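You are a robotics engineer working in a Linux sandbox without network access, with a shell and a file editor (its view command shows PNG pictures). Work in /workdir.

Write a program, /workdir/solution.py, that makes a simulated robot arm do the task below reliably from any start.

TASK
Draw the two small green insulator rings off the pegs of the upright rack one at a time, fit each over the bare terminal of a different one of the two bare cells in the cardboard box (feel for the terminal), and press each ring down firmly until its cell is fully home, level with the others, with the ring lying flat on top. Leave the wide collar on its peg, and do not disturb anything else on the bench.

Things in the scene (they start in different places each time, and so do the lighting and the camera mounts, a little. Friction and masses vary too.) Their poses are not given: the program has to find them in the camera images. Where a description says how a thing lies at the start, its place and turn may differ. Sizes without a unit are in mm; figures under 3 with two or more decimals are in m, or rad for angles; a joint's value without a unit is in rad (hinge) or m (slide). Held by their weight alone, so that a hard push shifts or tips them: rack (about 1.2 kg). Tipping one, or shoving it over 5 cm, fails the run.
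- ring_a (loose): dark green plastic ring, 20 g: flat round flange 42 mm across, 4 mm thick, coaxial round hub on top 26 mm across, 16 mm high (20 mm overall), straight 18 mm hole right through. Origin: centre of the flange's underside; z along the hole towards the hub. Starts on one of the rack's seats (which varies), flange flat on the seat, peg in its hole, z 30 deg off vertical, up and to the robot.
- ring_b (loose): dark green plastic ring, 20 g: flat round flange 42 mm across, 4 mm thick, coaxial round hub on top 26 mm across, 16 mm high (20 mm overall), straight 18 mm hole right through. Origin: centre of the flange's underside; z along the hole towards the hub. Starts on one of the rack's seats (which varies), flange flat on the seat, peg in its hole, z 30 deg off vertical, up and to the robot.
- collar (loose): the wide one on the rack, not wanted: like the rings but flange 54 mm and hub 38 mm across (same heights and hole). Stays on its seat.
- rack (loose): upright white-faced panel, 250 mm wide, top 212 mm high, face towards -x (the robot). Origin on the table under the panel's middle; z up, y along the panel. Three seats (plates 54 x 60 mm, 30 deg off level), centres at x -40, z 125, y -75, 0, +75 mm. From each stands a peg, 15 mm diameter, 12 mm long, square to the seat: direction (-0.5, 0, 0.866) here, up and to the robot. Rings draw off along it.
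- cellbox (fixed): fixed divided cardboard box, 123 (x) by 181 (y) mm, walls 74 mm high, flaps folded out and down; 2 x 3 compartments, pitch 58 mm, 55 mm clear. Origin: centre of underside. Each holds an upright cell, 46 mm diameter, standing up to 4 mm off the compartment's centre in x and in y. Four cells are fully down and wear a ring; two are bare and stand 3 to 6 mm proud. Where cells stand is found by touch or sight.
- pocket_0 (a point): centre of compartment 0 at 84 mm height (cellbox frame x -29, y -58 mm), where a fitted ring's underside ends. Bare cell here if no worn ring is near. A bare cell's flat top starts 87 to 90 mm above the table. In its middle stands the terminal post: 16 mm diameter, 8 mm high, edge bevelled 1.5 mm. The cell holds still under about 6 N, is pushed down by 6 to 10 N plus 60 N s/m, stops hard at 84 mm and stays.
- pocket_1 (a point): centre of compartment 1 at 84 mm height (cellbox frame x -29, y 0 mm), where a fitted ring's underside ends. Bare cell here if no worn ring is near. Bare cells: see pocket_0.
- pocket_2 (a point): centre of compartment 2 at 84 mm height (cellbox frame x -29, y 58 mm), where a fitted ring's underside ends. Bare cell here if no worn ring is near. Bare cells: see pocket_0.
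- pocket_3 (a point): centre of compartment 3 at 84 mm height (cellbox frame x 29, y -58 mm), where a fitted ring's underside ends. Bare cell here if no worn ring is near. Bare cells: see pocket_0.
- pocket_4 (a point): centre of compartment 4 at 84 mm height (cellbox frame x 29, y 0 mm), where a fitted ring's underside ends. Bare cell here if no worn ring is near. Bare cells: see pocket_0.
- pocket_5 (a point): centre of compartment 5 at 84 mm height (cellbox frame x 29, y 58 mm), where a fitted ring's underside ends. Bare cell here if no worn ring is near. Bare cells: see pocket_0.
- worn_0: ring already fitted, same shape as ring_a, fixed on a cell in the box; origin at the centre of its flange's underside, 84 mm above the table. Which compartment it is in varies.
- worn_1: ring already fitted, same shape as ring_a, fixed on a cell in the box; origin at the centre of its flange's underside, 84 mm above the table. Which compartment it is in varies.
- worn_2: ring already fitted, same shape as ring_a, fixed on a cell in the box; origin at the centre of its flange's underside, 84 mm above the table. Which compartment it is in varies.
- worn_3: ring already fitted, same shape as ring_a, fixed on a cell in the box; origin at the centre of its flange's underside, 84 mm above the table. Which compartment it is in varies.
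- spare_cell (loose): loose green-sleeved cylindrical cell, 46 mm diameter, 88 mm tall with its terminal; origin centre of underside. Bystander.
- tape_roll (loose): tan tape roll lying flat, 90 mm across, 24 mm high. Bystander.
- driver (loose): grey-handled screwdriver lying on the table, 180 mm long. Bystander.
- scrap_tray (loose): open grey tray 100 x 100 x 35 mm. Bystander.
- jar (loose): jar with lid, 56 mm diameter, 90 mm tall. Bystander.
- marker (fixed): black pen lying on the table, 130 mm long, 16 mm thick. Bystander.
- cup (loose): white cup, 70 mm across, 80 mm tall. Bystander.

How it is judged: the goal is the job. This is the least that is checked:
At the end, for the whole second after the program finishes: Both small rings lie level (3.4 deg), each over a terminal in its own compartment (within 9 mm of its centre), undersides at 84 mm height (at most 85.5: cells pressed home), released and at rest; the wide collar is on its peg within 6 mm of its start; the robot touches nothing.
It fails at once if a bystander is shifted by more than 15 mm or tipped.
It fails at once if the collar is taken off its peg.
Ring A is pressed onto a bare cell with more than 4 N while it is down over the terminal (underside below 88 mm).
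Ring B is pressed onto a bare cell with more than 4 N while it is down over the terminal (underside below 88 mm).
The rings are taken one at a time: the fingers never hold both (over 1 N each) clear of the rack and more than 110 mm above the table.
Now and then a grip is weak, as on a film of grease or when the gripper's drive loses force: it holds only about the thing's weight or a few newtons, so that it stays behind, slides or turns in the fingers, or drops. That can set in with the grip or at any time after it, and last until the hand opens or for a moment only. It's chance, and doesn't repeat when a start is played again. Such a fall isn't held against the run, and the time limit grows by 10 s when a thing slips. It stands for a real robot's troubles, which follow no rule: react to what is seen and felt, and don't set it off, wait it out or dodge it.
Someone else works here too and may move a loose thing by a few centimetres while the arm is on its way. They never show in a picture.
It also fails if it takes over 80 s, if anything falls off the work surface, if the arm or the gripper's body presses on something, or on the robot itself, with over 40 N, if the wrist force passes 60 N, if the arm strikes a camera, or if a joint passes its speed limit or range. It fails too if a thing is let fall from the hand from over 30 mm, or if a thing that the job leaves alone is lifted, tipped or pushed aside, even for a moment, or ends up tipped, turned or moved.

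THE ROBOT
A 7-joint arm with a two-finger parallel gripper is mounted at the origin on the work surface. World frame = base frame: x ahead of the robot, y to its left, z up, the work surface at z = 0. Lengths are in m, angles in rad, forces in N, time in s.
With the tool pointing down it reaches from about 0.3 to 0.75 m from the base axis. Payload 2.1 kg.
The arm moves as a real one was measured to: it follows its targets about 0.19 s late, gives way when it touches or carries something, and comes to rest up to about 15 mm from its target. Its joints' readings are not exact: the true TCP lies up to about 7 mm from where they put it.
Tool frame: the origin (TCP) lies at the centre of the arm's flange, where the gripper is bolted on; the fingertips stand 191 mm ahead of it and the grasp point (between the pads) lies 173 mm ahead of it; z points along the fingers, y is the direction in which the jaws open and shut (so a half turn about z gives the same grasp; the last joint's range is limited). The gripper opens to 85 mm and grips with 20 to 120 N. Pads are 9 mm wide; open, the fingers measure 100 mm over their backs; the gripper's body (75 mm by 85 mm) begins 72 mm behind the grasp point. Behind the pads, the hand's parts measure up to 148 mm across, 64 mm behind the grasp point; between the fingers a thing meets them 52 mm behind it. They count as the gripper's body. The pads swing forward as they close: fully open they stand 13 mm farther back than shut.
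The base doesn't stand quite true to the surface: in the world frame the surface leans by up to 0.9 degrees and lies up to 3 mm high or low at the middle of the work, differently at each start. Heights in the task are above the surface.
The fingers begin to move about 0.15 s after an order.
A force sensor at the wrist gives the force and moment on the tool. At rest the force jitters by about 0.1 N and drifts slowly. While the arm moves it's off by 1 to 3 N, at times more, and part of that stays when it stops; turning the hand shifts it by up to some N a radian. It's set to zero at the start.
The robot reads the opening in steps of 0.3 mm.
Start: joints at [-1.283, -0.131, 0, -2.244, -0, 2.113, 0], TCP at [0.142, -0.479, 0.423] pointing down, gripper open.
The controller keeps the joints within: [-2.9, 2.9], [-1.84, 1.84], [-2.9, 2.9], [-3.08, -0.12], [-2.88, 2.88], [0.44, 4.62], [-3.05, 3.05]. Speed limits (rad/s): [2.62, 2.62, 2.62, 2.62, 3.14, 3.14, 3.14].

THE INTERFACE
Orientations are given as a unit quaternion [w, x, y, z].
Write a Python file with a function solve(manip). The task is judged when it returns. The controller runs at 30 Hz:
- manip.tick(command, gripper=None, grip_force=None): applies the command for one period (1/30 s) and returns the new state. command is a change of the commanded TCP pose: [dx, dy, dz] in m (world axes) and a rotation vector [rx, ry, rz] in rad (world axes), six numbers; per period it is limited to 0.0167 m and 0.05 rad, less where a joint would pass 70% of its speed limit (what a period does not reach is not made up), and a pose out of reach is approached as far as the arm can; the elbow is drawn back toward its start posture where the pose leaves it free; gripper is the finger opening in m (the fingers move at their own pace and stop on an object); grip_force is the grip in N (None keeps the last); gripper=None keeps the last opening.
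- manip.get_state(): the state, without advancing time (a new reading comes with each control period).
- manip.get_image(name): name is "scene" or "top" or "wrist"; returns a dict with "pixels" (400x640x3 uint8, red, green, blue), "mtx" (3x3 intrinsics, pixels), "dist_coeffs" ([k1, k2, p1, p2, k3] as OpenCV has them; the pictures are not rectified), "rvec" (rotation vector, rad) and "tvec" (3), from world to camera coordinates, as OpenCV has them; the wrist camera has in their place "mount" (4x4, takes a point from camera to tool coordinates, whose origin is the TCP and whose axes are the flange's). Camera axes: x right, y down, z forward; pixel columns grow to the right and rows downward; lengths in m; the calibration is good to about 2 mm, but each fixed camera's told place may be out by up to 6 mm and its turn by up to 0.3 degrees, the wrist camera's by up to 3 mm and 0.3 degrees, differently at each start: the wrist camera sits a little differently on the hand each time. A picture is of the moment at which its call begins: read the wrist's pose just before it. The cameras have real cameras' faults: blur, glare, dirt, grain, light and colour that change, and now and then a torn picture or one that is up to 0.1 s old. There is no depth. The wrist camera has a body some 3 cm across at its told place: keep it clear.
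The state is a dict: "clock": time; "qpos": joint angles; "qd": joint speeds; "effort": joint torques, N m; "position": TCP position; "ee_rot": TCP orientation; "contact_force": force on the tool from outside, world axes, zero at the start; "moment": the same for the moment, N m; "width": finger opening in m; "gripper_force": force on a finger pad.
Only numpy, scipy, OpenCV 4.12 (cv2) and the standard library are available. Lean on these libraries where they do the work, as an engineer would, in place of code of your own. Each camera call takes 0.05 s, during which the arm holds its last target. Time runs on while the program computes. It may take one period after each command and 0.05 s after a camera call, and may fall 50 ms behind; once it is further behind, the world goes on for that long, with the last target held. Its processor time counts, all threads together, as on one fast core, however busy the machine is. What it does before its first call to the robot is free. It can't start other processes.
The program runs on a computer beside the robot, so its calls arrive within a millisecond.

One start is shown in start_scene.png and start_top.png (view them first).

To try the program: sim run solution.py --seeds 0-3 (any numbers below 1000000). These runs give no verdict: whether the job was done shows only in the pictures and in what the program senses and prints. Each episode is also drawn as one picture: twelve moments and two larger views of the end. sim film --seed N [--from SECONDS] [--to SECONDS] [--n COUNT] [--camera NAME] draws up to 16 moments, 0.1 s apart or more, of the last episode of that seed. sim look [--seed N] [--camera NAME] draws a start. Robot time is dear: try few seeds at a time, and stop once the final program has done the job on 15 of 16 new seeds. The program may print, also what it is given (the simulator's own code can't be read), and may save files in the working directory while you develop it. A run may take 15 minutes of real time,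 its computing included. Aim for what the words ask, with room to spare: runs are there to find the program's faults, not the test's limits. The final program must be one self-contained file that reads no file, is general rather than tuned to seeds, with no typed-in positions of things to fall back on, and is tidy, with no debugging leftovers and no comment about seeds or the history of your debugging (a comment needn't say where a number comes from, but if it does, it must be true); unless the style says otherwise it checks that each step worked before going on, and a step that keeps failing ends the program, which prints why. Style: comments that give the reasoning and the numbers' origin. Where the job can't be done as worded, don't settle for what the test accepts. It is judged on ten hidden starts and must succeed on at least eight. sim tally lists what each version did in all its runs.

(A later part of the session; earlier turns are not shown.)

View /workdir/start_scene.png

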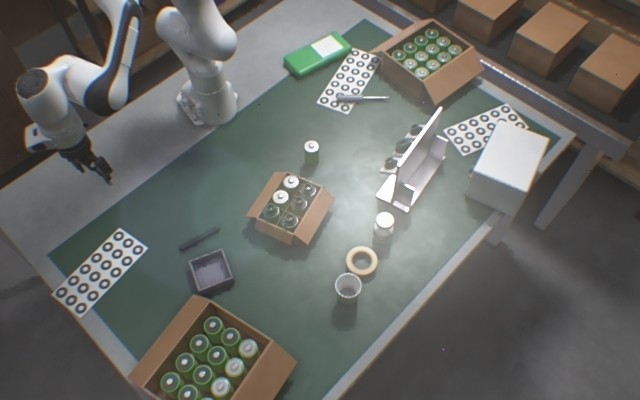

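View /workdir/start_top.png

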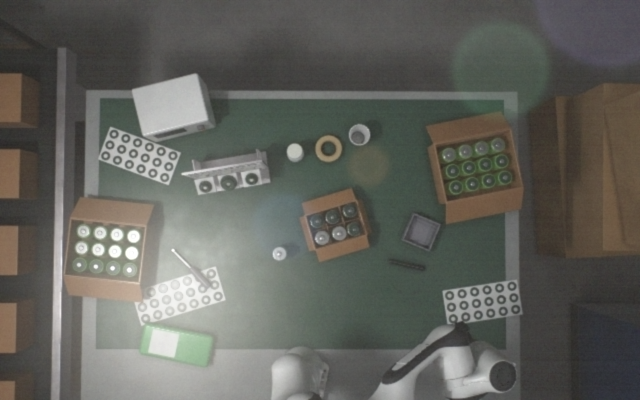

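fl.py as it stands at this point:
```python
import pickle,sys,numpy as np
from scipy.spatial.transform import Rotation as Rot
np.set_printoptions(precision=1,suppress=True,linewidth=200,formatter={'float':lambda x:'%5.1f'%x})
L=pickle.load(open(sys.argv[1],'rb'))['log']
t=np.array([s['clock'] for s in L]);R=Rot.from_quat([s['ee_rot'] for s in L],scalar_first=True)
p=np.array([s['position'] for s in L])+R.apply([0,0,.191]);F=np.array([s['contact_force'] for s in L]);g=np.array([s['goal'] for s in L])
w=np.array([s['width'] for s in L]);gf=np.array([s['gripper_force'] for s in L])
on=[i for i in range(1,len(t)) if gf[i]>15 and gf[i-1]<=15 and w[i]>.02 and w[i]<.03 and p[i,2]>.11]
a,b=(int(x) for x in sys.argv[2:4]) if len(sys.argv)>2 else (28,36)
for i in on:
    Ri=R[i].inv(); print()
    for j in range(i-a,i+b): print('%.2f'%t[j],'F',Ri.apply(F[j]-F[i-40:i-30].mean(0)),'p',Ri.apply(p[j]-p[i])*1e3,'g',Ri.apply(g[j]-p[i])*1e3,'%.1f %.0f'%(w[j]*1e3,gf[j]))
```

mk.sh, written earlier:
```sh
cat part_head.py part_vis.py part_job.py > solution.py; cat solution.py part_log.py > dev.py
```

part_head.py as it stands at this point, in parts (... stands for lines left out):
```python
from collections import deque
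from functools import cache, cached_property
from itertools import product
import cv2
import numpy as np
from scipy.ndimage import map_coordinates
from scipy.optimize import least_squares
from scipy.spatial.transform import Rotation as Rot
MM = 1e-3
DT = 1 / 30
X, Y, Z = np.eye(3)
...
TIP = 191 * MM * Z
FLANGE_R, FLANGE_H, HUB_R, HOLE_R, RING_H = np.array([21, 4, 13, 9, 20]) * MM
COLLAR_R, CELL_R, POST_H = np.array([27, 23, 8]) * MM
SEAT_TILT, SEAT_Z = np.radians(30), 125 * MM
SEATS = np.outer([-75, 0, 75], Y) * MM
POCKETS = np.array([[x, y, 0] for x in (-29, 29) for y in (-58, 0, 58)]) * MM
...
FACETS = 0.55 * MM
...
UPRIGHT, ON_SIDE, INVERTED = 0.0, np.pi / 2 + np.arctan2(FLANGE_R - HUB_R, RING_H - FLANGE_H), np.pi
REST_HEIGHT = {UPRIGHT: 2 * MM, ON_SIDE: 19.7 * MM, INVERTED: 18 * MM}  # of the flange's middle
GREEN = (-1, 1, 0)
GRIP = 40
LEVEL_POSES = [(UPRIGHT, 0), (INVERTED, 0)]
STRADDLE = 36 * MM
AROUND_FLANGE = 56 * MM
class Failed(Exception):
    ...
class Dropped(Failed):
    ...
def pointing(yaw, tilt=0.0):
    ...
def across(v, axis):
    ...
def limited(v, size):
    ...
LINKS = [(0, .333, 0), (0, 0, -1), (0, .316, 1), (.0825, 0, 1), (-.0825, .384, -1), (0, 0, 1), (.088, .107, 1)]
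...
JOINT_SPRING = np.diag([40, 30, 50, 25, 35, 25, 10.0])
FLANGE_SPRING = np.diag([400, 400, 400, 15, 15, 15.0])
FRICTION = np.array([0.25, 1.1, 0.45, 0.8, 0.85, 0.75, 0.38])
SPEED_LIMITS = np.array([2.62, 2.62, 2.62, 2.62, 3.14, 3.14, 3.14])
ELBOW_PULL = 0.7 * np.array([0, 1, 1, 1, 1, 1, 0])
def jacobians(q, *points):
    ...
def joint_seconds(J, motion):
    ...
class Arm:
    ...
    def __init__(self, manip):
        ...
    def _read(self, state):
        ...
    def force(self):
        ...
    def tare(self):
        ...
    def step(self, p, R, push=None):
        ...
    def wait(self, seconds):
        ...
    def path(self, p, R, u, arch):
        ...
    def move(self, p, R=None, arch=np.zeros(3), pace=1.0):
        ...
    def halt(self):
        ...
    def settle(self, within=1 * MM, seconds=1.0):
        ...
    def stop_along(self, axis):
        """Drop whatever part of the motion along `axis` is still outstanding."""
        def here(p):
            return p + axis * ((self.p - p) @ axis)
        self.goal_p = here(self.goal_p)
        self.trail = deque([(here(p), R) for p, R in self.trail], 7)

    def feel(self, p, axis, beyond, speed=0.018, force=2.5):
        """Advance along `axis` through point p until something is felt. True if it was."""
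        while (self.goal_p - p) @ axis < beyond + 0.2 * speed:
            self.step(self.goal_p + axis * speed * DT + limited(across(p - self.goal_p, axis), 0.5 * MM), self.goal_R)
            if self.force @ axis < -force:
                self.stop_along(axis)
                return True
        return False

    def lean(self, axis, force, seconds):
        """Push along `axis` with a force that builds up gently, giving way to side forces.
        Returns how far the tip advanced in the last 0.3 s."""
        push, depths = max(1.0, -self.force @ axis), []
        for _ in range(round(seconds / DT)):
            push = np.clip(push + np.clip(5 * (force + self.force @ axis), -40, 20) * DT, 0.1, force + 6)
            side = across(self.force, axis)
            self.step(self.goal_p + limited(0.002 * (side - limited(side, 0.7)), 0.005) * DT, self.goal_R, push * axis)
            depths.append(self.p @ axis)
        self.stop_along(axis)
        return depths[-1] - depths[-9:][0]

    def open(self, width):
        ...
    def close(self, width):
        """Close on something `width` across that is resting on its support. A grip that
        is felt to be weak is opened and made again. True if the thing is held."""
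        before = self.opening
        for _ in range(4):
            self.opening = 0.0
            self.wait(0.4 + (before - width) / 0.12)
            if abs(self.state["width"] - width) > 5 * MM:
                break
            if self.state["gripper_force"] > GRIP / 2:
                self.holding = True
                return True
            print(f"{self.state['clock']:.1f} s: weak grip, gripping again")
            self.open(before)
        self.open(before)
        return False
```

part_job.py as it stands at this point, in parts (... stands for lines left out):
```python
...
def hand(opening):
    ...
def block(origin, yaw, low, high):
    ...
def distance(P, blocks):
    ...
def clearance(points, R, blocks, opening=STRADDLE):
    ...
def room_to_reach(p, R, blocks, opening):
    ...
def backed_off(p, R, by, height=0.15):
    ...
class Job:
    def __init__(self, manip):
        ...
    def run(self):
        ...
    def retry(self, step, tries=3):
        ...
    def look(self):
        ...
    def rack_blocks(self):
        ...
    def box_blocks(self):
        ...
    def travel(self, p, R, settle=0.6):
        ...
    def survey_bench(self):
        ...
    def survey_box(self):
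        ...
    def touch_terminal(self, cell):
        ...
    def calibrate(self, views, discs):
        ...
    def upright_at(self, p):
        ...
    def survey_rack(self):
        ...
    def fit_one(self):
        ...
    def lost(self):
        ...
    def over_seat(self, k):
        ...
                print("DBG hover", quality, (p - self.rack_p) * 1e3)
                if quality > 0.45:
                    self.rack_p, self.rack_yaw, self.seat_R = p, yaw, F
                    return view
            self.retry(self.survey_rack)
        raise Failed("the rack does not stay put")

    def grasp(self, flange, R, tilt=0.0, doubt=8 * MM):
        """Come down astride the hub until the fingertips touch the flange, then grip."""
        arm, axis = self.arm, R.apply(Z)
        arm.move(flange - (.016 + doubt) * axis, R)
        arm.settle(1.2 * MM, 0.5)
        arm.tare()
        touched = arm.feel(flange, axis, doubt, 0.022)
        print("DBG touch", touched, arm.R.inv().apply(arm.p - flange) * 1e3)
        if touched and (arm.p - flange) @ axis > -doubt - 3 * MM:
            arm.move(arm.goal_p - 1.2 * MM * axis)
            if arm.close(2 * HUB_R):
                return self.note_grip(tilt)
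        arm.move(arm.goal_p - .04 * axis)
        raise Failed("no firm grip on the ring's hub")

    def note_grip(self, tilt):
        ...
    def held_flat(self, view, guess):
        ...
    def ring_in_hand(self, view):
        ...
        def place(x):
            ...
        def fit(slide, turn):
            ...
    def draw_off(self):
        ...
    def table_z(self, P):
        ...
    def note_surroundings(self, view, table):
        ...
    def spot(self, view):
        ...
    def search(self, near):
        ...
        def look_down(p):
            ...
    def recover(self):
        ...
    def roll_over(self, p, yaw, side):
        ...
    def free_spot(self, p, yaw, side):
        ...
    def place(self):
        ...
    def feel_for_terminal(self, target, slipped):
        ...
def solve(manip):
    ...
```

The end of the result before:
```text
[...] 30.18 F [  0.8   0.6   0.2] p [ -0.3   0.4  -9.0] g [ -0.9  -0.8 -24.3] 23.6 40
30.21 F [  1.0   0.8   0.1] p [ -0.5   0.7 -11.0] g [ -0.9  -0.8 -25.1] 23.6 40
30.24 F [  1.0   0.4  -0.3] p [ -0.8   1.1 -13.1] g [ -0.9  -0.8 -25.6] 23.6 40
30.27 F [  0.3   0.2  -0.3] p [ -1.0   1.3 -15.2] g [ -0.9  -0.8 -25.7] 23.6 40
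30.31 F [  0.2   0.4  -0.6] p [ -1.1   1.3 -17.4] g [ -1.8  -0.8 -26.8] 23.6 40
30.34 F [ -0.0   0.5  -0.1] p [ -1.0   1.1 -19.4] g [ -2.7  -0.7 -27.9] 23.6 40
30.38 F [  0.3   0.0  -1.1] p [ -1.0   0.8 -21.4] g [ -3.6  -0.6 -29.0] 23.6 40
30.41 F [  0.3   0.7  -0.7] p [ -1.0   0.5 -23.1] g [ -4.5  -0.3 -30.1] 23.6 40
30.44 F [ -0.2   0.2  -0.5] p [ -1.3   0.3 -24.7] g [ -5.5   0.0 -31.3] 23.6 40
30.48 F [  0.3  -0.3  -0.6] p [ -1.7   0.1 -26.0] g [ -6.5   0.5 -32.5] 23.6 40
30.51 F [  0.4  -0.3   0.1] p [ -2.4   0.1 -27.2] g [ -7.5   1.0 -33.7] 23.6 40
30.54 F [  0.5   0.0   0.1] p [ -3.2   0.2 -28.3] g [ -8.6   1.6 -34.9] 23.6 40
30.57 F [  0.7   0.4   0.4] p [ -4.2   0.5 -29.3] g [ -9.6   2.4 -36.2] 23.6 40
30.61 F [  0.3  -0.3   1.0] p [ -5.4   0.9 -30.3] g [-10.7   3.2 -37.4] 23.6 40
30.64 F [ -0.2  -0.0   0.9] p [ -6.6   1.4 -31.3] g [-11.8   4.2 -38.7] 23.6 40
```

```bash
cd /workdir && python3 - <<'E'
s=open('part_head.py').read()
a=s.index("    def feel(self"); b=s.index("    def lean(self")
s=s[:a]+'''    def feel(self, p, axis, doubt, speed=0.018, force=2.5, creep=None):
        """Advance along `axis` to `doubt` beyond point p, or until something is felt; True if
        it was. Within `doubt` of p the speed drops to `creep`, if that is given."""
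        while (depth := (self.goal_p - p) @ axis) < doubt + 0.2 * speed:
            speed = creep if creep and depth > -doubt else speed
            self.step(self.goal_p + axis * speed * DT + limited(across(p - self.goal_p, axis), 0.5 * MM), self.goal_R)
            if self.force @ axis < -force:
                self.stop_along(axis)
                return True
        return False

'''+s[b:]
s=s.replace('''            self.opening = 0.0
            self.wait(0.4 + (before - width) / 0.12)
''','''            self.opening = width + 4 * MM
            self.wait((before - self.opening) / 0.12)
            for self.opening in width + np.arange(3, -5, -1) * MM:
                self.wait(DT)
            self.opening = 0.0
            self.wait(0.35)
''')
open('part_head.py','w').write(s)
s=open('part_job.py').read()
s=s.replace("def grasp(self, flange, R, tilt=0.0, doubt=8 * MM):","def grasp(self, flange, R, tilt=0.0, doubt=5 * MM):")
s=s.replace("touched = arm.feel(flange, axis, doubt, 0.022)","touched = arm.feel(flange, axis, doubt, 0.024, 1.3, creep=0.006)")
s=s.replace('''            arm.move(arm.goal_p - 1.2 * MM * axis)
''','''            arm.move(arm.goal_p - 1.5 * MM * axis)
            arm.settle(0.7 * MM, 0.3)
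''')
open('part_job.py','w').write(s)
E
sh mk.sh; sim run dev.py --seeds 24 | sed 's/np.float..//g; s/array//g' | tee o.txt; sim tally | tail -2; python3 fl.py $(grep -o 'data/r_.*pkl' o.txt) 45 30
```

```text
seed 24: ran (43.89 s, 0.66 s of it while the program computed)
  peaks (forces smoothed over 0.04 s; joint_speed as a share of its limit): {'wrist_N': 17.11, 'joint_speed': 0.37}
  printed:
    DBG bench 0.801369121848491 0.7677699746677434
    DBG box [11.1007 12.7975 11.0134 11.1008 12.8111 11.0032] [(([ 0.5083, -0.1802,  0.096 ]), (0.02300007633426422), (0.9791666666666666)), (([ 0.4534, -0.175 ,  0.0951]), (0.023000062040386727), (0.9583333333333334))]
    DBG tops 5.527161196578964
    DBG tops 3.4936121818149313
    DBG cal [ 3.8914 -3.1797  0.    ] [23.2944 23.111  23.4625 23.2909] [0.8333 0.6667 0.9792 0.8958]
    DBG collar [0.7328 0.3621 0.5086]
    DBG rack 0.5821390535419702 0.7327586206896551 [ 0.0089 -0.0057  0.0063]
    DBG hover 0.7327586206896551 [ 0.3083  0.3221 -0.5821]
    DBG seat 0.50805646 0.8159842609572852 [-2. -0.  2.]
    DBG touch True [-0.0128 -0.4038 -0.1074]
    DBG gripped [-0.4215 -0.4001] 0.5740740740740741
    DBG cellB [-0.1588  0.9166 -0.    ] 0.8666666666666667
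    DBG flat [-4.7824  0.1558] 0.7592592592592593 -0.07947555308571287
    DBG slipped (([-0.0025, -0.0003,  0.0113]), (-0.08096411459275019)) 0.8658536585365854
    DBG down [ 0.3294 -0.1156 -1.3413] [-0.6149  0.5505  2.7843]
    DBG loose [ 0.5673  0.1416 -3.8485] [-0.5248  0.4192  6.6067]
    DBG pressed -4.600278036854755 [-0.7413  0.3281 16.8525] True
    DBG hover 0.65625 [-0.6729  0.6915 -1.2052]
    DBG seat 0.42956918 0.841478309723144 [-2.  0.  2.]
    DBG touch True [-0.0243 -0.3996 -0.8458]
    DBG gripped [-0.4026 -0.3632] 0.6111111111111112
    DBG cellB [-0.7352  0.2547 -0.    ] 0.8
    DBG flat [-4.4004 -0.0565] 0.5740740740740741 -0.168970945930809
    DBG slipped (([-0.0031, -0.0003,  0.0112]), (-0.10875124150354334)) 0.7560975609756098
    DBG down [ 0.2209 -0.0932 -0.2389] [-0.5411 -0.1594  3.3155]
    DBG loose [ 1.5148 -0.1216 -3.3794] [-1.857   0.3164  6.7401]
    DBG pressed -6.457784466991051 [-0.6545 -0.195  17.3378] True
    data/r_216999855.pkl
seed 24 drawn, picture: /workdir/pics/film_52_24.png
1 run
version 17, dev.py: 1 runs, on seeds 24; peak wrist force 17 N, highest fall 0 mm, largest shift of a thing to be left alone 1 mm
The program as it stands hasn't run.

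15.46 F [  0.7  -0.6   1.3] p [ -0.1   0.2  -0.6] g [ -0.2  -0.0  -0.2] 35.9 0
15.49 F [  0.5  -0.1   0.8] p [  0.1   0.2  -0.8] g [ -0.2  -0.0  -0.0] 35.9 0
15.53 F [  0.3  -0.1   1.0] p [  0.1   0.2  -0.8] g [ -0.2  -0.0   0.2] 35.9 0
15.56 F [  0.6   0.2   0.8] p [  0.1   0.2  -0.6] g [ -0.2  -0.0   0.4] 35.9 0
15.59 F [  0.8   0.0   1.0] p [  0.0   0.2  -0.4] g [ -0.2  -0.0   0.6] 35.9 0
15.62 F [  0.4   0.2   1.2] p [ -0.1   0.2  -0.1] g [ -0.2  -0.0   0.8] 35.9 0
15.66 F [  0.4  -0.0   1.4] p [ -0.4   0.1   0.3] g [ -0.2  -0.0   1.0] 35.9 0
15.69 F [  0.4  -0.2   1.3] p [ -0.7  -0.0   0.7] g [ -0.2  -0.0   1.2] 35.9 0
15.72 F [  0.1   0.2   1.2] p [ -0.9  -0.0   1.0] g [ -0.2  -0.0   1.4] 35.9 0
15.76 F [  0.2   0.2   0.9] p [ -1.0  -0.0   1.2] g [ -0.2  -0.0   1.6] 35.9 0
15.79 F [  0.4   0.2   0.8] p [ -0.9  -0.1   1.4] g [ -0.2  -0.0   1.8] 35.9 0
15.82 F [  0.2   0.1   0.0] p [ -0.5  -0.3   1.6] g [ -0.2  -0.0   2.0] 35.9 0
15.86 F [ -1.0   0.4  -3.3] p [ -0.2  -0.4   1.6] g [ -0.2  -0.0   2.2] 36.1 2
15.89 F [ -0.5  -0.5  -1.5] p [ -0.1  -0.4   1.7] g [ -0.2  -0.0   1.6] 36.1 1
15.93 F [ -0.6  -0.5  -2.0] p [ -0.1  -0.4   1.7] g [ -0.2  -0.0   1.3] 36.1 2
15.96 F [  0.1   0.1  -1.7] p [ -0.1  -0.4   1.7] g [ -0.2  -0.0   0.9] 36.1 1
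15.99 F [  0.2   0.0   1.1] p [ -0.0  -0.4   1.5] g [ -0.2  -0.0   0.5] 35.9 0
16.02 F [  0.1  -0.0   1.2] p [  0.1  -0.3   1.4] g [ -0.2  -0.0   0.2] 35.9 0
16.06 F [  0.2   0.0   0.9] p [  0.3  -0.3   1.2] g [ -0.2  -0.0   0.1] 35.9 0
16.09 F [  0.3   0.3   0.6] p [  0.4  -0.1   1.0] g [ -0.2  -0.0   0.1] 35.9 0
16.12 F [  0.2   0.4   0.5] p [  0.5  -0.0   0.9] g [ -0.2  -0.0   0.1] 35.9 0
16.16 F [  0.4   0.0   1.0] p [  0.5  -0.0   0.8] g [ -0.2  -0.0   0.1] 35.9 0
16.19 F [  0.2   0.1   1.1] p [  0.4  -0.1   0.8] g [ -0.2  -0.0   0.1] 35.9 0
16.23 F [  0.1  -0.1   0.9] p [  0.4  -0.1   0.8] g [ -0.2  -0.0   0.1] 35.9 0
16.26 F [  0.1  -0.2   0.9] p [  0.4   0.1   0.7] g [ -0.2  -0.0   0.1] 35.9 0
16.29 F [  0.1  -0.0   1.2] p [  0.4   0.5   0.5] g [ -0.2  -0.0   0.1] 35.9 0
16.32 F [  0.2  -0.1   1.7] p [  0.4   0.8   0.3] g [ -0.2  -0.0   0.1] 35.9 0
16.36 F [  0.3   0.3   1.5] p [  0.6   0.9   0.1] g [ -0.2  -0.0   0.1] 35.9 0
16.39 F [  0.3   0.1   0.8] p [  0.7   0.8  -0.1] g [ -0.2  -0.0   0.1] 35.9 0
16.43 F [  0.1   0.3   1.2] p [  0.7   0.6  -0.2] g [ -0.2  -0.0   0.1] 35.9 0
16.46 F [  0.8   0.1   1.1] p [  0.5   0.2  -0.1] g [ -0.2  -0.0   0.1] 35.9 0
16.49 F [  0.5   0.0   0.7] p [  0.2  -0.1   0.0] g [ -0.2  -0.0   0.1] 35.9 0
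16.52 F [  0.2   0.0   0.9] p [  0.0  -0.2   0.1] g [ -0.2  -0.0   0.1] 35.9 0
16.56 F [  0.3   0.1   0.7] p [ -0.2  -0.2   0.1] g [ -0.2  -0.0   0.1] 35.9 0
16.59 F [  0.0   0.2   0.9] p [ -0.2   0.0   0.1] g [ -0.2  -0.0   0.1] 35.9 0
16.62 F [  0.3   0.1   1.0] p [ -0.1   0.2   0.1] g [ -0.2  -0.0   0.1] 35.9 0
16.66 F [ -0.0   0.0   1.0] p [ -0.1   0.4   0.1] g [ -0.2  -0.0   0.1] 35.9 0
16.69 F [  0.2   0.2   0.9] p [ -0.1   0.4   0.1] g [ -0.2  -0.0   0.1] 35.9 0
16.73 F [  0.1  -0.1   0.8] p [ -0.1   0.4   0.1] g [ -0.2  -0.0   0.1] 34.5 0
16.76 F [  0.1   0.1   1.0] p [ -0.1   0.2   0.1] g [ -0.2  -0.0   0.1] 30.9 0
16.79 F [  0.2   0.1   1.1] p [ -0.1   0.1   0.1] g [ -0.2  -0.0   0.1] 29.5 0
16.82 F [  0.3   0.0   1.0] p [ -0.1   0.1   0.1] g [ -0.2  -0.0   0.1] 28.4 0
16.86 F [  0.4   0.1   1.1] p [ -0.1   0.0   0.1] g [ -0.2  -0.0   0.1] 27.2 0
16.89 F [  0.3   0.1   1.2] p [ -0.1   0.0   0.1] g [ -0.2  -0.0   0.1] 26.4 0
16.93 F [ -0.7   0.5  -4.0] p [ -0.1  -0.0   0.1] g [ -0.2  -0.0   0.1] 25.6 10
16.96 F [ -0.7   0.0  -2.1] p [  0.0   0.0   0.0] g [ -0.2  -0.0   0.1] 24.7 24
16.99 F [ -0.5   0.1  -2.4] p [  0.0   0.0  -0.1] g [ -0.2  -0.0   0.1] 23.9 38
17.02 F [  0.5   0.1  -0.0] p [ -0.0  -0.0  -0.1] g [ -0.2  -0.0   0.1] 23.9 39
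17.06 F [  0.0   0.2  -0.9] p [ -0.0  -0.0  -0.1] g [ -0.2  -0.0   0.1] 23.9 39
17.09 F [ -0.2   0.2  -1.6] p [ -0.0  -0.0  -0.1] g [ -0.2  -0.0   0.1] 23.9 39
17.12 F [ -0.3   0.4  -2.1] p [ -0.0  -0.0  -0.1] g [ -0.2  -0.0   0.1] 23.9 39
17.16 F [ -0.1   0.3  -2.2] p [ -0.0  -0.0  -0.1] g [ -0.2  -0.0   0.1] 23.9 40
17.19 F [ -0.1   0.5  -2.5] p [ -0.0  -0.0  -0.1] g [ -0.2  -0.0   0.1] 23.9 40
17.23 F [ -0.3   0.5  -2.8] p [ -0.0  -0.0  -0.1] g [ -0.2  -0.0   0.1] 23.9 40
17.31 F [ -0.5   0.5  -3.6] p [ -0.0  -0.0  -0.1] g [ -0.2  -0.0   0.0] 23.9 40
17.34 F [ -0.6   0.6  -3.9] p [ -0.0  -0.0  -0.1] g [ -0.2  -0.0  -0.4] 23.9 40
17.38 F [ -0.2   0.4  -1.4] p [ -0.0  -0.0  -0.1] g [ -0.2  -0.0  -1.2] 23.9 39
17.41 F [  0.1  -0.2   1.3] p [ -0.0  -0.0  -0.2] g [ -0.2  -0.1  -2.5] 23.9 39
17.44 F [  0.4  -0.1   1.3] p [ -0.1   0.0  -0.2] g [ -0.2  -0.1  -4.2] 23.9 39
17.48 F [  0.6  -0.1   1.2] p [ -0.0   0.1  -0.3] g [ -0.2  -0.1  -6.3] 23.9 39
17.51 F [  0.4  -0.3   1.5] p [ -0.0   0.3  -0.5] g [ -0.2  -0.1  -8.8] 23.9 39
17.54 F [  0.7  -0.4   1.8] p [ -0.0   0.5  -0.8] g [ -0.2  -0.1 -11.5] 23.9 39
17.57 F [  0.6   0.0   1.7] p [ -0.0   0.7  -1.4] g [ -0.2  -0.1 -14.2] 23.9 39
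17.61 F [  0.4  -0.3   1.9] p [ -0.0   0.9  -2.1] g [ -0.2  -0.1 -16.9] 23.9 39
17.64 F [  0.6  -0.6   2.1] p [ -0.0   1.1  -3.2] g [ -0.2  -0.1 -19.4] 23.9 39
17.68 F [  0.4  -0.3   2.0] p [  0.1   1.2  -4.6] g [ -0.2  -0.1 -21.5] 23.9 39
17.71 F [  1.0   0.3   1.4] p [  0.1   1.2  -6.3] g [ -0.2  -0.1 -23.2] 23.9 39
17.74 F [  0.6  -0.3   1.6] p [  0.1   1.2  -8.2] g [ -0.2  -0.1 -24.5] 23.9 39
17.77 F [  0.5  -0.4   1.7] p [  0.1   1.2 -10.4] g [ -0.2  -0.1 -25.3] 23.9 39
17.81 F [  0.3   0.0   1.7] p [  0.2   1.2 -12.7] g [ -0.2  -0.1 -25.7] 23.9 39
17.84 F [  0.7  -0.5   1.2] p [  0.4   1.1 -15.1] g [ -0.2  -0.1 -25.9] 23.9 39
17.88 F [  0.7   0.8   1.4] p [  0.6   0.9 -17.5] g [ -2.0  -0.0 -27.9] 23.9 39
17.91 F [  0.5   0.3   0.6] p [  0.8   0.7 -19.7] g [ -3.9   0.3 -30.0] 24.7 22
17.94 F [  1.2   0.0   1.2] p [  1.0   0.6 -21.7] g [ -5.9   1.0 -32.2] 25.6 8
17.98 F [  1.3  -0.0   1.2] p [  0.8   0.6 -23.6] g [ -7.9   2.0 -34.4] 25.9 2

16.49 F [  0.5  -0.1   0.5] p [  1.4  -1.2  26.9] g [  1.0  -1.2  27.1] 35.9 0
16.52 F [  0.2  -0.1   0.7] p [  1.1  -1.3  27.0] g [  1.0  -1.2  27.1] 35.9 0
16.56 F [  0.3  -0.0   0.5] p [  1.0  -1.3  27.0] g [  1.0  -1.2  27.1] 35.9 0
16.59 F [  0.0   0.1   0.7] p [  0.9  -1.1  27.1] g [  1.0  -1.2  27.1] 35.9 0
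16.62 F [  0.2  -0.0   0.8] p [  1.0  -0.9  27.1] g [  1.0  -1.2  27.1] 35.9 0
16.66 F [ -0.1  -0.1   0.8] p [  1.0  -0.7  27.1] g [  1.0  -1.2  27.1] 35.9 0
16.69 F [  0.2   0.1   0.7] p [  1.1  -0.7  27.1] g [  1.0  -1.2  27.1] 35.9 0
16.73 F [  0.1  -0.2   0.6] p [  1.1  -0.8  27.1] g [  1.0  -1.2  27.1] 34.5 0
16.76 F [  0.1  -0.0   0.8] p [  1.1  -0.9  27.1] g [  1.0  -1.2  27.1] 30.9 0
16.79 F [  0.2  -0.0   0.9] p [  1.1  -1.0  27.1] g [  1.0  -1.2  27.1] 29.5 0
16.82 F [  0.2  -0.1   0.8] p [  1.1  -1.0  27.1] g [  1.0  -1.2  27.1] 28.4 0
16.86 F [  0.4  -0.0   0.9] p [  1.1  -1.1  27.1] g [  1.0  -1.2  27.1] 27.2 0
16.89 F [  0.3  -0.0   1.0] p [  1.1  -1.1  27.1] g [  1.0  -1.2  27.1] 26.4 0
16.93 F [ -0.7   0.5  -4.2] p [  1.1  -1.1  27.0] g [  1.0  -1.2  27.1] 25.6 10
16.96 F [ -0.7  -0.1  -2.2] p [  1.1  -1.1  26.9] g [  1.0  -1.2  27.1] 24.7 24
16.99 F [ -0.5  -0.0  -2.6] p [  1.1  -1.1  26.8] g [  1.0  -1.2  27.1] 23.9 38
17.02 F [  0.4   0.0  -0.2] p [  1.1  -1.1  26.8] g [  1.0  -1.2  27.1] 23.9 39
17.06 F [ -0.0   0.1  -1.1] p [  1.1  -1.1  26.8] g [  1.0  -1.2  27.1] 23.9 39
17.09 F [ -0.2   0.1  -1.8] p [  1.1  -1.1  26.8] g [  1.0  -1.2  27.1] 23.9 39
17.12 F [ -0.3   0.3  -2.3] p [  1.1  -1.1  26.8] g [  1.0  -1.2  27.1] 23.9 39
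17.16 F [ -0.2   0.2  -2.4] p [  1.1  -1.1  26.8] g [  1.0  -1.2  27.1] 23.9 40
17.19 F [ -0.2   0.4  -2.7] p [  1.1  -1.1  26.8] g [  1.0  -1.2  27.1] 23.9 40
17.23 F [ -0.4   0.4  -3.0] p [  1.1  -1.1  26.8] g [  1.0  -1.2  27.1] 23.9 40
17.31 F [ -0.6   0.4  -3.8] p [  1.1  -1.1  26.8] g [  1.0  -1.2  26.9] 23.9 40
17.34 F [ -0.7   0.5  -4.1] p [  1.1  -1.1  26.8] g [  1.0  -1.1  26.5] 23.9 40
17.38 F [ -0.2   0.3  -1.6] p [  1.1  -1.1  26.8] g [  1.0  -1.1  25.7] 23.9 39
17.41 F [  0.1  -0.3   1.1] p [  1.1  -1.1  26.7] g [  0.9  -1.1  24.4] 23.9 39
17.44 F [  0.4  -0.2   1.1] p [  1.1  -1.1  26.7] g [  0.9  -1.1  22.7] 23.9 39
17.48 F [  0.5  -0.3   1.0] p [  1.1  -1.0  26.6] g [  0.9  -1.1  20.6] 23.9 39
17.51 F [  0.3  -0.4   1.3] p [  1.1  -0.8  26.4] g [  0.9  -1.1  18.1] 23.9 39
17.54 F [  0.7  -0.5   1.6] p [  1.1  -0.6  26.1] g [  0.9  -1.1  15.4] 23.9 39
17.57 F [  0.5  -0.1   1.5] p [  1.1  -0.4  25.6] g [  0.9  -1.1  12.7] 23.9 39
17.61 F [  0.3  -0.4   1.7] p [  1.1  -0.2  24.8] g [  0.9  -1.1  10.0] 23.9 39
17.64 F [  0.6  -0.7   1.9] p [  1.1   0.0  23.7] g [  0.8  -1.1   7.6] 23.9 39
17.68 F [  0.4  -0.4   1.8] p [  1.2   0.1  22.3] g [  0.8  -1.1   5.4] 23.9 39
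17.71 F [  1.0   0.2   1.2] p [  1.2   0.1  20.6] g [  0.8  -1.1   3.7] 23.9 39
17.74 F [  0.6  -0.4   1.4] p [  1.2   0.1  18.7] g [  0.8  -1.1   2.4] 23.9 39
17.77 F [  0.5  -0.5   1.5] p [  1.2   0.1  16.5] g [  0.8  -1.1   1.6] 23.9 39
17.81 F [  0.3  -0.1   1.5] p [  1.3   0.1  14.2] g [  0.8  -1.1   1.2] 23.9 39
17.84 F [  0.7  -0.6   1.0] p [  1.4   0.0  11.8] g [  0.8  -1.1   1.1] 23.9 39
17.88 F [  0.7   0.7   1.2] p [  1.6  -0.1   9.5] g [ -1.0  -1.0  -1.0] 23.9 39
17.91 F [  0.5   0.2   0.4] p [  1.8  -0.2   7.2] g [ -3.0  -0.6  -3.1] 24.7 22
17.94 F [  1.2  -0.1   1.0] p [  2.0  -0.3   5.2] g [ -5.0   0.0  -5.2] 25.6 8
17.98 F [  1.3  -0.1   1.0] p [  1.7  -0.4   3.3] g [ -7.0   1.0  -7.4] 25.9 2
18.01 F [  0.8  -0.9   0.9] p [  1.1  -0.3   1.6] g [ -9.1   2.4  -9.5] 25.9 2
18.04 F [  0.2  -0.6   0.9] p [  0.0   0.0   0.0] g [-11.2   4.1 -11.7] 23.4 44
18.07 F [ -0.0  -0.1   0.9] p [ -1.5   0.5  -1.5] g [-13.3   6.3 -13.9] 23.4 44
18.11 F [ -0.1  -1.1   0.8] p [ -3.4   1.3  -3.0] g [-15.4   9.0 -16.0] 23.4 44
18.14 F [  0.4  -1.3  -0.2] p [ -5.5   2.3  -4.5] g [-17.4  12.1 -18.0] 23.4 44
18.18 F [ -0.4  -0.6   1.1] p [ -7.9   3.7  -6.1] g [-19.5  15.7 -20.0] 23.4 44
18.21 F [ -0.8  -2.1   1.1] p [-10.3   5.4  -7.8] g [-21.5  19.8 -21.9] 23.4 44
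18.24 F [ -0.3  -0.9   2.1] p [-12.7   7.6  -9.6] g [-23.4  24.5 -23.7] 23.4 44
18.27 F [ -0.5  -1.3   2.2] p [-15.1  10.2 -11.6] g [-25.3  29.6 -25.4] 23.4 44
18.31 F [ -0.4  -0.6   2.3] p [-17.4  13.3 -13.6] g [-27.1  35.3 -26.9] 23.4 44
18.34 F [ -1.1  -2.0   1.2] p [-19.6  16.9 -15.6] g [-28.8  41.4 -28.4] 23.4 44
18.38 F [ -2.1  -1.6   1.4] p [-21.7  21.1 -17.7] g [-30.4  48.1 -29.7] 23.4 44
18.41 F [ -1.5  -1.2   0.4] p [-23.8  25.5 -19.9] g [-31.9  55.2 -30.8] 23.4 44
18.44 F [ -0.2  -1.4  -0.3] p [-25.9  30.2 -22.0] g [-33.3  62.8 -31.8] 23.4 44
18.48 F [ -0.3  -0.7   1.0] p [-27.8  35.0 -24.1] g [-34.6  70.8 -32.6] 23.4 44
18.51 F [  1.2  -0.9   0.5] p [-29.4  40.1 -26.1] g [-35.7  79.1 -33.2] 23.4 44
18.54 F [  1.2  -1.2   0.5] p [-30.9  45.7 -28.1] g [-36.7  87.9 -33.7] 23.4 44
18.57 F [  0.7  -2.2  -0.3] p [-32.4  52.0 -29.9] g [-37.6  97.0 -34.0] 23.4 44
18.61 F [ -0.6  -2.2   1.8] p [-33.9  58.9 -31.6] g [-38.3 106.3 -34.1] 23.4 44
18.64 F [  0.0  -2.2   0.3] p [-35.4  66.2 -33.1] g [-38.9 116.0 -34.0] 23.4 44
18.68 F [ -1.0  -2.4   0.7] p [-36.8  73.9 -34.2] g [-39.3 125.8 -33.8] 23.4 44
18.71 F [  0.2  -1.5   2.3] p [-38.1  82.0 -35.0] g [-39.6 135.7 -33.4] 23.4 44
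18.74 F [  1.5  -1.9   1.0] p [-39.3  90.4 -35.8] g [-39.7 145.8 -32.8] 23.4 44
18.77 F [  0.6  -2.3   0.0] p [-40.3  99.2 -36.6] g [-39.6 155.9 -32.0] 23.4 44
18.81 F [  0.3  -2.6  -0.2] p [-41.0 108.3 -37.4] g [-39.4 166.0 -31.0] 23.4 44
18.84 F [  0.3  -2.5   0.0] p [-41.6 117.7 -38.1] g [-39.1 176.0 -29.9] 23.4 44
18.88 F [ -0.1  -0.5   1.0] p [-41.9 127.2 -38.8] g [-38.6 186.0 -28.6] 23.4 44
18.91 F [  0.3   0.4   0.4] p [-42.0 136.9 -39.4] g [-37.9 195.8 -27.2] 23.4 44
18.94 F [  0.3  -0.5   0.2] p [-41.9 146.8 -39.8] g [-37.1 205.4 -25.6] 23.4 44
18.98 F [  1.1  -0.5  -0.2] p [-41.6 156.6 -40.1] g [-36.1 214.8 -23.9] 23.4 44
19.01 F [  0.3   0.5   0.9] p [-41.1 166.5 -40.2] g [-35.1 223.9 -22.0] 23.4 44

30.36 F [ -0.1   0.0   0.7] p [ -0.4  -0.5  -0.5] g [ -0.1  -0.2  -0.2] 35.9 0
30.39 F [  0.2   0.1   0.8] p [ -0.4  -0.4  -0.1] g [ -0.1  -0.2   0.0] 35.9 0
30.43 F [  0.2   0.1   0.7] p [ -0.4  -0.3   0.1] g [ -0.1  -0.2   0.2] 35.9 0
30.46 F [  0.2   0.4   0.5] p [ -0.3  -0.2   0.1] g [ -0.1  -0.2   0.4] 35.9 0
30.49 F [  0.2   0.1   0.8] p [ -0.3  -0.1   0.1] g [ -0.1  -0.2   0.6] 35.9 0
30.52 F [  0.1   0.2   0.7] p [ -0.3  -0.2   0.2] g [ -0.1  -0.2   0.8] 35.9 0
30.56 F [  0.4   0.1   0.5] p [ -0.3  -0.3   0.3] g [ -0.1  -0.2   1.0] 35.9 0
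30.59 F [  0.3   0.1   0.9] p [ -0.2  -0.5   0.4] g [ -0.1  -0.2   1.2] 35.9 0
30.62 F [  0.3  -0.2   1.0] p [ -0.2  -0.7   0.6] g [ -0.1  -0.2   1.4] 35.9 0
30.66 F [  0.1  -0.2   0.8] p [ -0.1  -0.8   0.9] g [ -0.1  -0.2   1.6] 35.9 0
30.69 F [  0.2  -0.0   0.6] p [ -0.1  -0.8   1.1] g [ -0.1  -0.2   1.8] 35.9 0
30.73 F [ -0.1  -0.1   0.9] p [ -0.1  -0.7   1.3] g [ -0.1  -0.2   2.0] 35.9 0
30.76 F [ -0.1  -0.1   0.4] p [ -0.2  -0.5   1.5] g [ -0.1  -0.2   2.2] 35.9 0
30.79 F [ -0.8   0.1  -3.1] p [ -0.1  -0.5   1.6] g [ -0.1  -0.2   2.4] 35.9 2
30.82 F [ -0.3   0.3  -2.7] p [ -0.0  -0.6   1.6] g [ -0.1  -0.2   1.5] 36.1 2
30.86 F [ -0.3   0.6  -3.3] p [  0.0  -0.6   1.7] g [ -0.1  -0.2   1.3] 36.1 2
30.89 F [ -0.1  -0.2  -3.5] p [  0.1  -0.6   1.8] g [ -0.1  -0.2   0.8] 36.1 2
30.93 F [ -0.4  -0.5  -0.8] p [  0.2  -0.6   1.7] g [ -0.1  -0.2   0.4] 35.9 1
30.96 F [  0.2  -0.5   1.0] p [  0.3  -0.4   1.5] g [ -0.1  -0.2   0.2] 35.9 0
30.99 F [  0.7   0.1   1.3] p [  0.3   0.2   1.3] g [ -0.1  -0.2   0.1] 35.9 0
31.02 F [  0.5   0.2   0.9] p [  0.5   0.9   1.1] g [ -0.1  -0.2   0.1] 35.9 0
31.06 F [  0.8   1.1   1.0] p [  0.7   1.3   0.9] g [ -0.1  -0.2   0.1] 35.9 0
31.09 F [  0.4  -0.4   1.2] p [  0.9   1.4   0.8] g [ -0.1  -0.2   0.1] 35.9 0
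31.12 F [  0.5  -0.0   1.4] p [  1.1   1.3   0.6] g [ -0.1  -0.2   0.1] 35.9 0
31.16 F [  0.4   0.1   0.9] p [  1.1   1.3   0.5] g [ -0.1  -0.2   0.1] 35.9 0
31.19 F [  0.4  -0.5   1.1] p [  1.0   1.1   0.4] g [ -0.1  -0.2   0.1] 35.9 0
31.23 F [  0.4  -0.4   0.9] p [  0.8   0.9   0.2] g [ -0.1  -0.2   0.1] 35.9 0
31.26 F [  0.2  -0.7   1.2] p [  0.6   0.7   0.0] g [ -0.1  -0.2   0.1] 35.9 0
31.29 F [ -0.1  -0.3   1.1] p [  0.5   0.6  -0.1] g [ -0.1  -0.2   0.1] 35.9 0
31.32 F [  0.3   0.3   1.2] p [  0.5   0.4  -0.1] g [ -0.1  -0.2   0.1] 35.9 0
31.36 F [  0.1  -0.2   1.0] p [  0.3   0.2  -0.1] g [ -0.1  -0.2   0.1] 35.9 0
31.39 F [ -0.2   0.2   1.2] p [  0.1   0.0  -0.0] g [ -0.1  -0.2   0.1] 35.9 0
31.43 F [ -0.1   0.0   0.9] p [  0.0  -0.1  -0.0] g [ -0.1  -0.2   0.1] 35.9 0
31.46 F [  0.0  -0.1   1.1] p [ -0.0  -0.1  -0.0] g [ -0.1  -0.2   0.1] 35.9 0
31.49 F [  0.1  -0.1   0.9] p [  0.0  -0.0  -0.0] g [ -0.1  -0.2   0.1] 35.9 0
31.52 F [  0.1  -0.1   0.9] p [  0.1   0.2  -0.0] g [ -0.1  -0.2   0.1] 35.9 0
31.56 F [  0.2   0.1   1.1] p [  0.2   0.4  -0.0] g [ -0.1  -0.2   0.1] 35.9 0
31.59 F [  0.6   0.4   1.1] p [  0.2   0.4  -0.0] g [ -0.1  -0.2   0.1] 35.9 0
31.62 F [ -0.2  -0.3   0.9] p [  0.1   0.3  -0.0] g [ -0.1  -0.2   0.1] 34.5 0
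31.66 F [ -0.3   0.3   1.0] p [  0.0   0.1  -0.0] g [ -0.1  -0.2   0.1] 30.9 0
31.69 F [  0.2  -0.1   0.7] p [ -0.1  -0.0  -0.0] g [ -0.1  -0.2   0.1] 29.5 0
31.73 F [  0.1   0.1   1.1] p [ -0.2  -0.1  -0.0] g [ -0.1  -0.2   0.1] 28.4 0
31.76 F [  0.1  -0.1   0.9] p [ -0.2  -0.2  -0.0] g [ -0.1  -0.2   0.1] 27.2 0
31.79 F [ -0.0   0.1   0.8] p [ -0.2  -0.1   0.0] g [ -0.1  -0.2   0.1] 26.4 0
31.82 F [ -0.1  -0.5  -2.4] p [ -0.2   0.0   0.0] g [ -0.1  -0.2   0.1] 25.6 10
31.86 F [ -0.0   0.0  -1.9] p [  0.0   0.0   0.0] g [ -0.1  -0.2   0.1] 24.7 24
31.89 F [  0.1   0.0  -2.2] p [  0.1  -0.0  -0.0] g [ -0.1  -0.2   0.1] 23.9 38
31.93 F [  0.5   1.2  -1.5] p [  0.1  -0.2  -0.0] g [ -0.1  -0.2   0.1] 23.9 39
31.96 F [  1.0   0.5  -0.6] p [  0.0  -0.3  -0.0] g [ -0.1  -0.2   0.1] 23.9 39
31.99 F [  1.6   0.9   0.1] p [ -0.0  -0.4  -0.1] g [ -0.1  -0.2   0.1] 23.9 39
32.02 F [  0.9   0.2   0.6] p [  0.0  -0.5  -0.1] g [ -0.1  -0.2   0.1] 23.9 39
32.06 F [  0.5  -0.3   0.6] p [  0.1  -0.4  -0.1] g [ -0.1  -0.2   0.1] 23.9 39
32.09 F [  0.4  -0.5  -0.5] p [  0.1  -0.2  -0.1] g [ -0.1  -0.2   0.1] 23.9 39
32.12 F [  0.6  -0.5  -0.4] p [  0.1  -0.2  -0.1] g [ -0.1  -0.2   0.1] 23.9 39
32.21 F [  1.2   0.6   0.3] p [  0.0  -0.4  -0.1] g [ -0.1  -0.2  -0.0] 23.9 39
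32.24 F [  1.1   0.2   0.6] p [  0.0  -0.4  -0.1] g [ -0.1  -0.2  -0.4] 23.9 39
32.27 F [  1.0  -0.1   0.8] p [  0.0  -0.4  -0.1] g [ -0.1  -0.2  -1.3] 23.9 39
32.31 F [  0.2  -0.3   0.9] p [  0.1  -0.3  -0.1] g [ -0.1  -0.2  -2.5] 23.9 39
32.34 F [  0.3  -0.4   0.7] p [  0.1   0.1  -0.2] g [ -0.1  -0.2  -4.3] 23.9 39
32.38 F [  0.3  -0.1   1.1] p [  0.1   0.7  -0.4] g [ -0.1  -0.2  -6.4] 23.9 39
32.41 F [  0.6  -0.5   1.7] p [  0.3   1.1  -0.7] g [ -0.1  -0.2  -8.9] 23.9 39
32.44 F [  0.6  -0.7   1.5] p [  0.4   1.2  -1.1] g [ -0.1  -0.2 -11.5] 23.9 39
32.48 F [  0.4  -0.5   1.7] p [  0.5   1.3  -1.8] g [ -0.1  -0.2 -14.3] 23.9 39
32.51 F [  0.8  -0.7   2.0] p [  0.4   1.3  -2.7] g [ -0.1  -0.2 -17.0] 23.9 39
32.54 F [  0.9  -0.9   1.5] p [  0.4   1.3  -3.8] g [ -0.1  -0.2 -19.4] 23.9 39
32.58 F [  1.4  -1.0   1.7] p [  0.4   1.3  -5.3] g [ -0.1  -0.2 -21.5] 23.9 39
32.61 F [  0.7  -0.9   1.9] p [  0.5   1.4  -7.0] g [ -0.1  -0.2 -23.3] 23.9 39
32.64 F [  0.3  -0.6   1.2] p [  0.5   1.5  -8.9] g [ -0.1  -0.2 -24.5] 23.9 39
32.67 F [ -0.4   0.0   1.0] p [  0.5   1.7 -10.9] g [ -0.1  -0.2 -25.4] 23.9 39
32.71 F [ -1.0  -0.0   0.4] p [  0.4   1.9 -13.1] g [ -0.1  -0.2 -25.8] 23.9 39
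32.74 F [  0.1  -0.3   0.9] p [  0.4   2.0 -15.3] g [ -0.1  -0.2 -25.9] 23.9 39
32.77 F [ -0.4  -0.4   0.4] p [  0.5   1.9 -17.5] g [ -1.0  -0.2 -27.0] 23.9 39
32.81 F [ -0.7   0.3   0.2] p [  0.6   1.6 -19.6] g [ -1.9  -0.1 -28.1] 23.9 39
32.84 F [ -0.3  -0.3   1.0] p [  0.7   1.3 -21.5] g [ -2.8   0.1 -29.3] 23.9 39
32.88 F [ -0.2  -0.5   1.2] p [  0.6   1.0 -23.3] g [ -3.8   0.3 -30.5] 23.9 39

32.12 F [ -0.1   0.2  -1.9] p [ 26.9 -32.0  51.6] g [ 26.8 -32.0  51.8] 23.9 39
32.21 F [  0.5   1.2  -1.2] p [ 26.9 -32.2  51.6] g [ 26.8 -32.0  51.6] 23.9 39
32.24 F [  0.5   0.8  -0.9] p [ 26.9 -32.2  51.6] g [ 26.8 -32.0  51.2] 23.9 39
32.27 F [  0.4   0.6  -0.7] p [ 26.9 -32.2  51.6] g [ 26.7 -31.9  50.4] 23.9 39
32.31 F [ -0.5   0.4  -0.5] p [ 27.0 -32.1  51.5] g [ 26.7 -31.9  49.1] 23.9 39
32.34 F [ -0.3   0.2  -0.8] p [ 27.0 -31.7  51.5] g [ 26.6 -31.9  47.4] 23.9 39
32.38 F [ -0.4   0.6  -0.4] p [ 27.0 -31.1  51.3] g [ 26.5 -31.8  45.3] 23.9 39
32.41 F [ -0.0   0.1   0.2] p [ 27.1 -30.7  51.0] g [ 26.4 -31.8  42.8] 23.9 39
32.44 F [ -0.0  -0.1   0.0] p [ 27.3 -30.6  50.5] g [ 26.3 -31.7  40.1] 23.9 39
32.48 F [ -0.2   0.2   0.2] p [ 27.3 -30.5  49.9] g [ 26.1 -31.7  37.4] 23.9 39
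32.51 F [  0.2  -0.1   0.4] p [ 27.2 -30.5  49.0] g [ 26.0 -31.6  34.7] 23.9 39
32.54 F [  0.2  -0.2  -0.1] p [ 27.1 -30.5  47.8] g [ 25.9 -31.5  32.3] 23.9 39
32.58 F [  0.8  -0.4   0.1] p [ 27.1 -30.4  46.4] g [ 25.8 -31.5  30.1] 23.9 39
32.61 F [  0.1  -0.3   0.4] p [ 27.0 -30.3  44.7] g [ 25.7 -31.5  28.4] 23.9 39
32.64 F [ -0.4   0.0  -0.2] p [ 27.0 -30.1  42.8] g [ 25.7 -31.4  27.2] 23.9 39
32.67 F [ -1.0   0.7  -0.5] p [ 26.9 -29.9  40.8] g [ 25.7 -31.4  26.3] 23.9 39
32.71 F [ -1.7   0.6  -1.0] p [ 26.7 -29.6  38.6] g [ 25.6 -31.4  25.9] 23.9 39
32.74 F [ -0.6   0.3  -0.6] p [ 26.6 -29.5  36.4] g [ 25.6 -31.4  25.8] 23.9 39
32.77 F [ -1.0   0.3  -1.0] p [ 26.6 -29.5  34.2] g [ 24.7 -31.3  24.7] 23.9 39
32.81 F [ -1.3   1.0  -1.2] p [ 26.6 -29.7  32.1] g [ 23.7 -31.2  23.6] 23.9 39
32.84 F [ -0.9   0.3  -0.5] p [ 26.6 -30.0  30.2] g [ 22.7 -31.0  22.5] 23.9 39
32.88 F [ -0.9   0.1  -0.2] p [ 26.5 -30.3  28.4] g [ 21.7 -30.7  21.4] 23.9 39
32.91 F [ -0.7   0.3  -0.4] p [ 26.1 -30.5  26.9] g [ 20.7 -30.3  20.3] 23.9 39
32.94 F [ -0.1   0.8  -1.0] p [ 25.5 -30.6  25.5] g [ 19.6 -29.8  19.1] 23.9 39
32.98 F [ -0.5   0.2  -0.5] p [ 24.7 -30.5  24.4] g [ 18.5 -29.2  17.9] 23.9 39
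33.01 F [  0.0   0.1  -0.2] p [ 23.7 -30.4  23.4] g [ 17.4 -28.5  16.8] 23.9 39
33.04 F [ -0.5  -0.3  -0.1] p [ 22.6 -30.0  22.4] g [ 16.2 -27.6  15.6] 23.9 39
33.08 F [ -0.5  -0.1   0.2] p [ 21.3 -29.6  21.5] g [ 15.1 -26.7  14.4] 23.9 39
33.11 F [ -0.9  -0.1  -0.2] p [ 20.1 -29.0  20.5] g [ 13.9 -25.6  13.2] 23.9 39
33.14 F [ -1.1   0.2  -0.2] p [ 18.8 -28.3  19.5] g [ 12.7 -24.4  11.9] 23.9 39
33.17 F [ -0.5   0.4  -0.0] p [ 17.6 -27.6  18.4] g [ 11.5 -23.0  10.7] 23.9 39
33.21 F [ -0.7  -0.0  -0.4] p [ 16.4 -26.8  17.2] g [ 10.3 -21.6   9.5] 23.9 39
33.24 F [ -0.8   0.5   0.0] p [ 15.3 -25.8  16.0] g [  9.1 -19.9   8.3] 23.9 39
33.27 F [ -0.5   0.3  -0.3] p [ 14.2 -24.8  14.8] g [  7.8 -18.2   7.1] 23.9 39
33.31 F [ -0.8   0.1   0.1] p [ 13.1 -23.6  13.5] g [  6.6 -16.2   5.9] 23.9 39
33.34 F [ -0.4  -0.0   0.0] p [ 12.0 -22.3  12.2] g [  5.3 -14.2   4.8] 23.9 39
33.38 F [ -0.6  -0.5   0.1] p [ 10.9 -20.8  11.0] g [  4.1 -11.9   3.6] 23.9 39
33.41 F [ -1.2  -0.8  -0.0] p [  9.7 -19.1   9.7] g [  2.8  -9.5   2.4] 23.9 39
33.44 F [ -1.3  -0.3  -0.7] p [  8.6 -17.3   8.5] g [  1.5  -7.0   1.3] 23.9 39
33.48 F [ -0.6  -0.2  -1.1] p [  7.4 -15.3   7.2] g [  0.2  -4.3   0.2] 23.9 40
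33.51 F [ -0.7  -0.3  -1.1] p [  6.2 -13.2   6.0] g [ -1.0  -1.4  -1.0] 23.9 40
33.54 F [ -0.0   0.4  -0.4] p [  4.9 -10.9   4.8] g [ -2.3   1.6  -2.0] 25.3 12
33.58 F [ -0.0   0.6  -0.3] p [  3.7  -8.4   3.6] g [ -3.6   4.8  -3.1] 25.9 6
33.61 F [  0.2   0.4  -0.1] p [  2.5  -5.8   2.4] g [ -4.9   8.1  -4.2] 25.9 2
33.64 F [ -0.1   0.3   0.1] p [  1.2  -3.0   1.2] g [ -6.1  11.6  -5.2] 25.9 2
33.67 F [ -0.8  -0.1  -0.6] p [  0.0   0.0   0.0] g [ -7.4  15.2  -6.2] 23.4 46
33.71 F [ -0.4   0.3  -1.6] p [ -1.3   3.1  -1.2] g [ -8.6  19.1  -7.2] 23.4 44
33.74 F [ -1.4  -0.4  -0.9] p [ -2.5   6.4  -2.3] g [ -9.9  23.0  -8.1] 23.4 44
33.77 F [ -0.8   0.2  -0.3] p [ -3.8   9.9  -3.4] g [-11.1  27.1  -9.0] 23.4 44
33.81 F [ -0.5  -0.1   0.4] p [ -5.1  13.5  -4.5] g [-12.3  31.4  -9.9] 23.4 44
33.84 F [ -0.4   0.3  -0.4] p [ -6.3  17.2  -5.6] g [-13.5  35.8 -10.7] 23.4 44
33.88 F [  0.5  -0.4  -0.4] p [ -7.6  21.1  -6.7] g [-14.7  40.3 -11.5] 23.4 44
33.91 F [  1.2  -0.0  -0.5] p [ -8.8  25.2  -7.7] g [-15.9  45.0 -12.3] 23.4 44
33.94 F [  1.1   0.7  -0.5] p [-10.1  29.4  -8.8] g [-17.1  49.8 -13.1] 23.4 44
33.98 F [ -0.8   0.7  -1.5] p [-11.4  33.8  -9.8] g [-18.2  54.8 -13.8] 23.4 44
34.01 F [ -1.3   1.7  -1.1] p [-12.7  38.3 -10.8] g [-19.3  59.8 -14.4] 23.4 44
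34.04 F [ -1.4   0.6  -1.1] p [-13.9  42.9 -11.7] g [-20.4  65.0 -15.1] 23.4 44
34.08 F [ -0.6  -0.3  -0.0] p [-15.2  47.7 -12.7] g [-21.5  70.3 -15.6] 23.4 44
34.11 F [  0.7  -0.1  -0.6] p [-16.4  52.6 -13.6] g [-22.5  75.7 -16.2] 23.4 44
34.14 F [ -0.5  -0.2  -0.8] p [-17.7  57.4 -14.5] g [-23.6  81.2 -16.7] 23.4 44
34.17 F [ -1.3   1.4  -0.9] p [-19.1  62.2 -15.4] g [-24.6  86.8 -17.1] 23.4 44
34.21 F [ -0.1   0.8  -0.7] p [-20.4  66.8 -16.2] g [-25.5  92.5 -17.6] 23.4 44
34.24 F [ -0.7   0.5  -0.9] p [-21.6  71.5 -17.1] g [-26.5  98.3 -17.9] 23.4 44
34.27 F [ -0.2  -0.3  -1.2] p [-22.7  76.2 -17.9] g [-27.4 104.1 -18.3] 23.4 44
34.31 F [  0.2   0.5  -0.5] p [-23.9  81.0 -18.6] g [-28.2 110.1 -18.6] 23.4 44
34.34 F [ -1.1   1.3  -0.9] p [-25.0  85.9 -19.3] g [-29.1 116.0 -18.8] 23.4 44
34.38 F [  0.4   0.1  -1.1] p [-26.1  91.0 -19.9] g [-29.9 122.1 -19.0] 23.4 44
34.41 F [  0.4   1.6  -1.5] p [-27.2  96.3 -20.4] g [-30.6 128.1 -19.1] 23.4 44
34.44 F [ -1.1   1.6  -1.3] p [-28.2 101.8 -20.7] g [-31.4 134.3 -19.2] 23.4 44
34.48 F [  0.3   2.4  -0.0] p [-29.0 107.5 -20.8] g [-32.1 140.4 -19.3] 23.4 44
34.51 F [ -0.9   1.0  -0.8] p [-30.0 113.2 -20.9] g [-32.7 146.6 -19.3] 23.4 44
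34.54 F [ -0.8   1.2  -1.7] p [-30.9 119.0 -20.9] g [-33.4 152.7 -19.3] 23.4 44
34.58 F [ -1.2   0.7  -2.0] p [-31.8 124.8 -21.0] g [-33.9 158.9 -19.2] 23.4 44
34.61 F [ -1.6   1.0  -1.7] p [-32.7 130.7 -21.2] g [-34.5 165.1 -19.1] 23.4 44
34.64 F [ -1.7  -0.7  -1.1] p [-33.5 136.6 -21.3] g [-35.0 171.3 -18.9] 23.4 44
```

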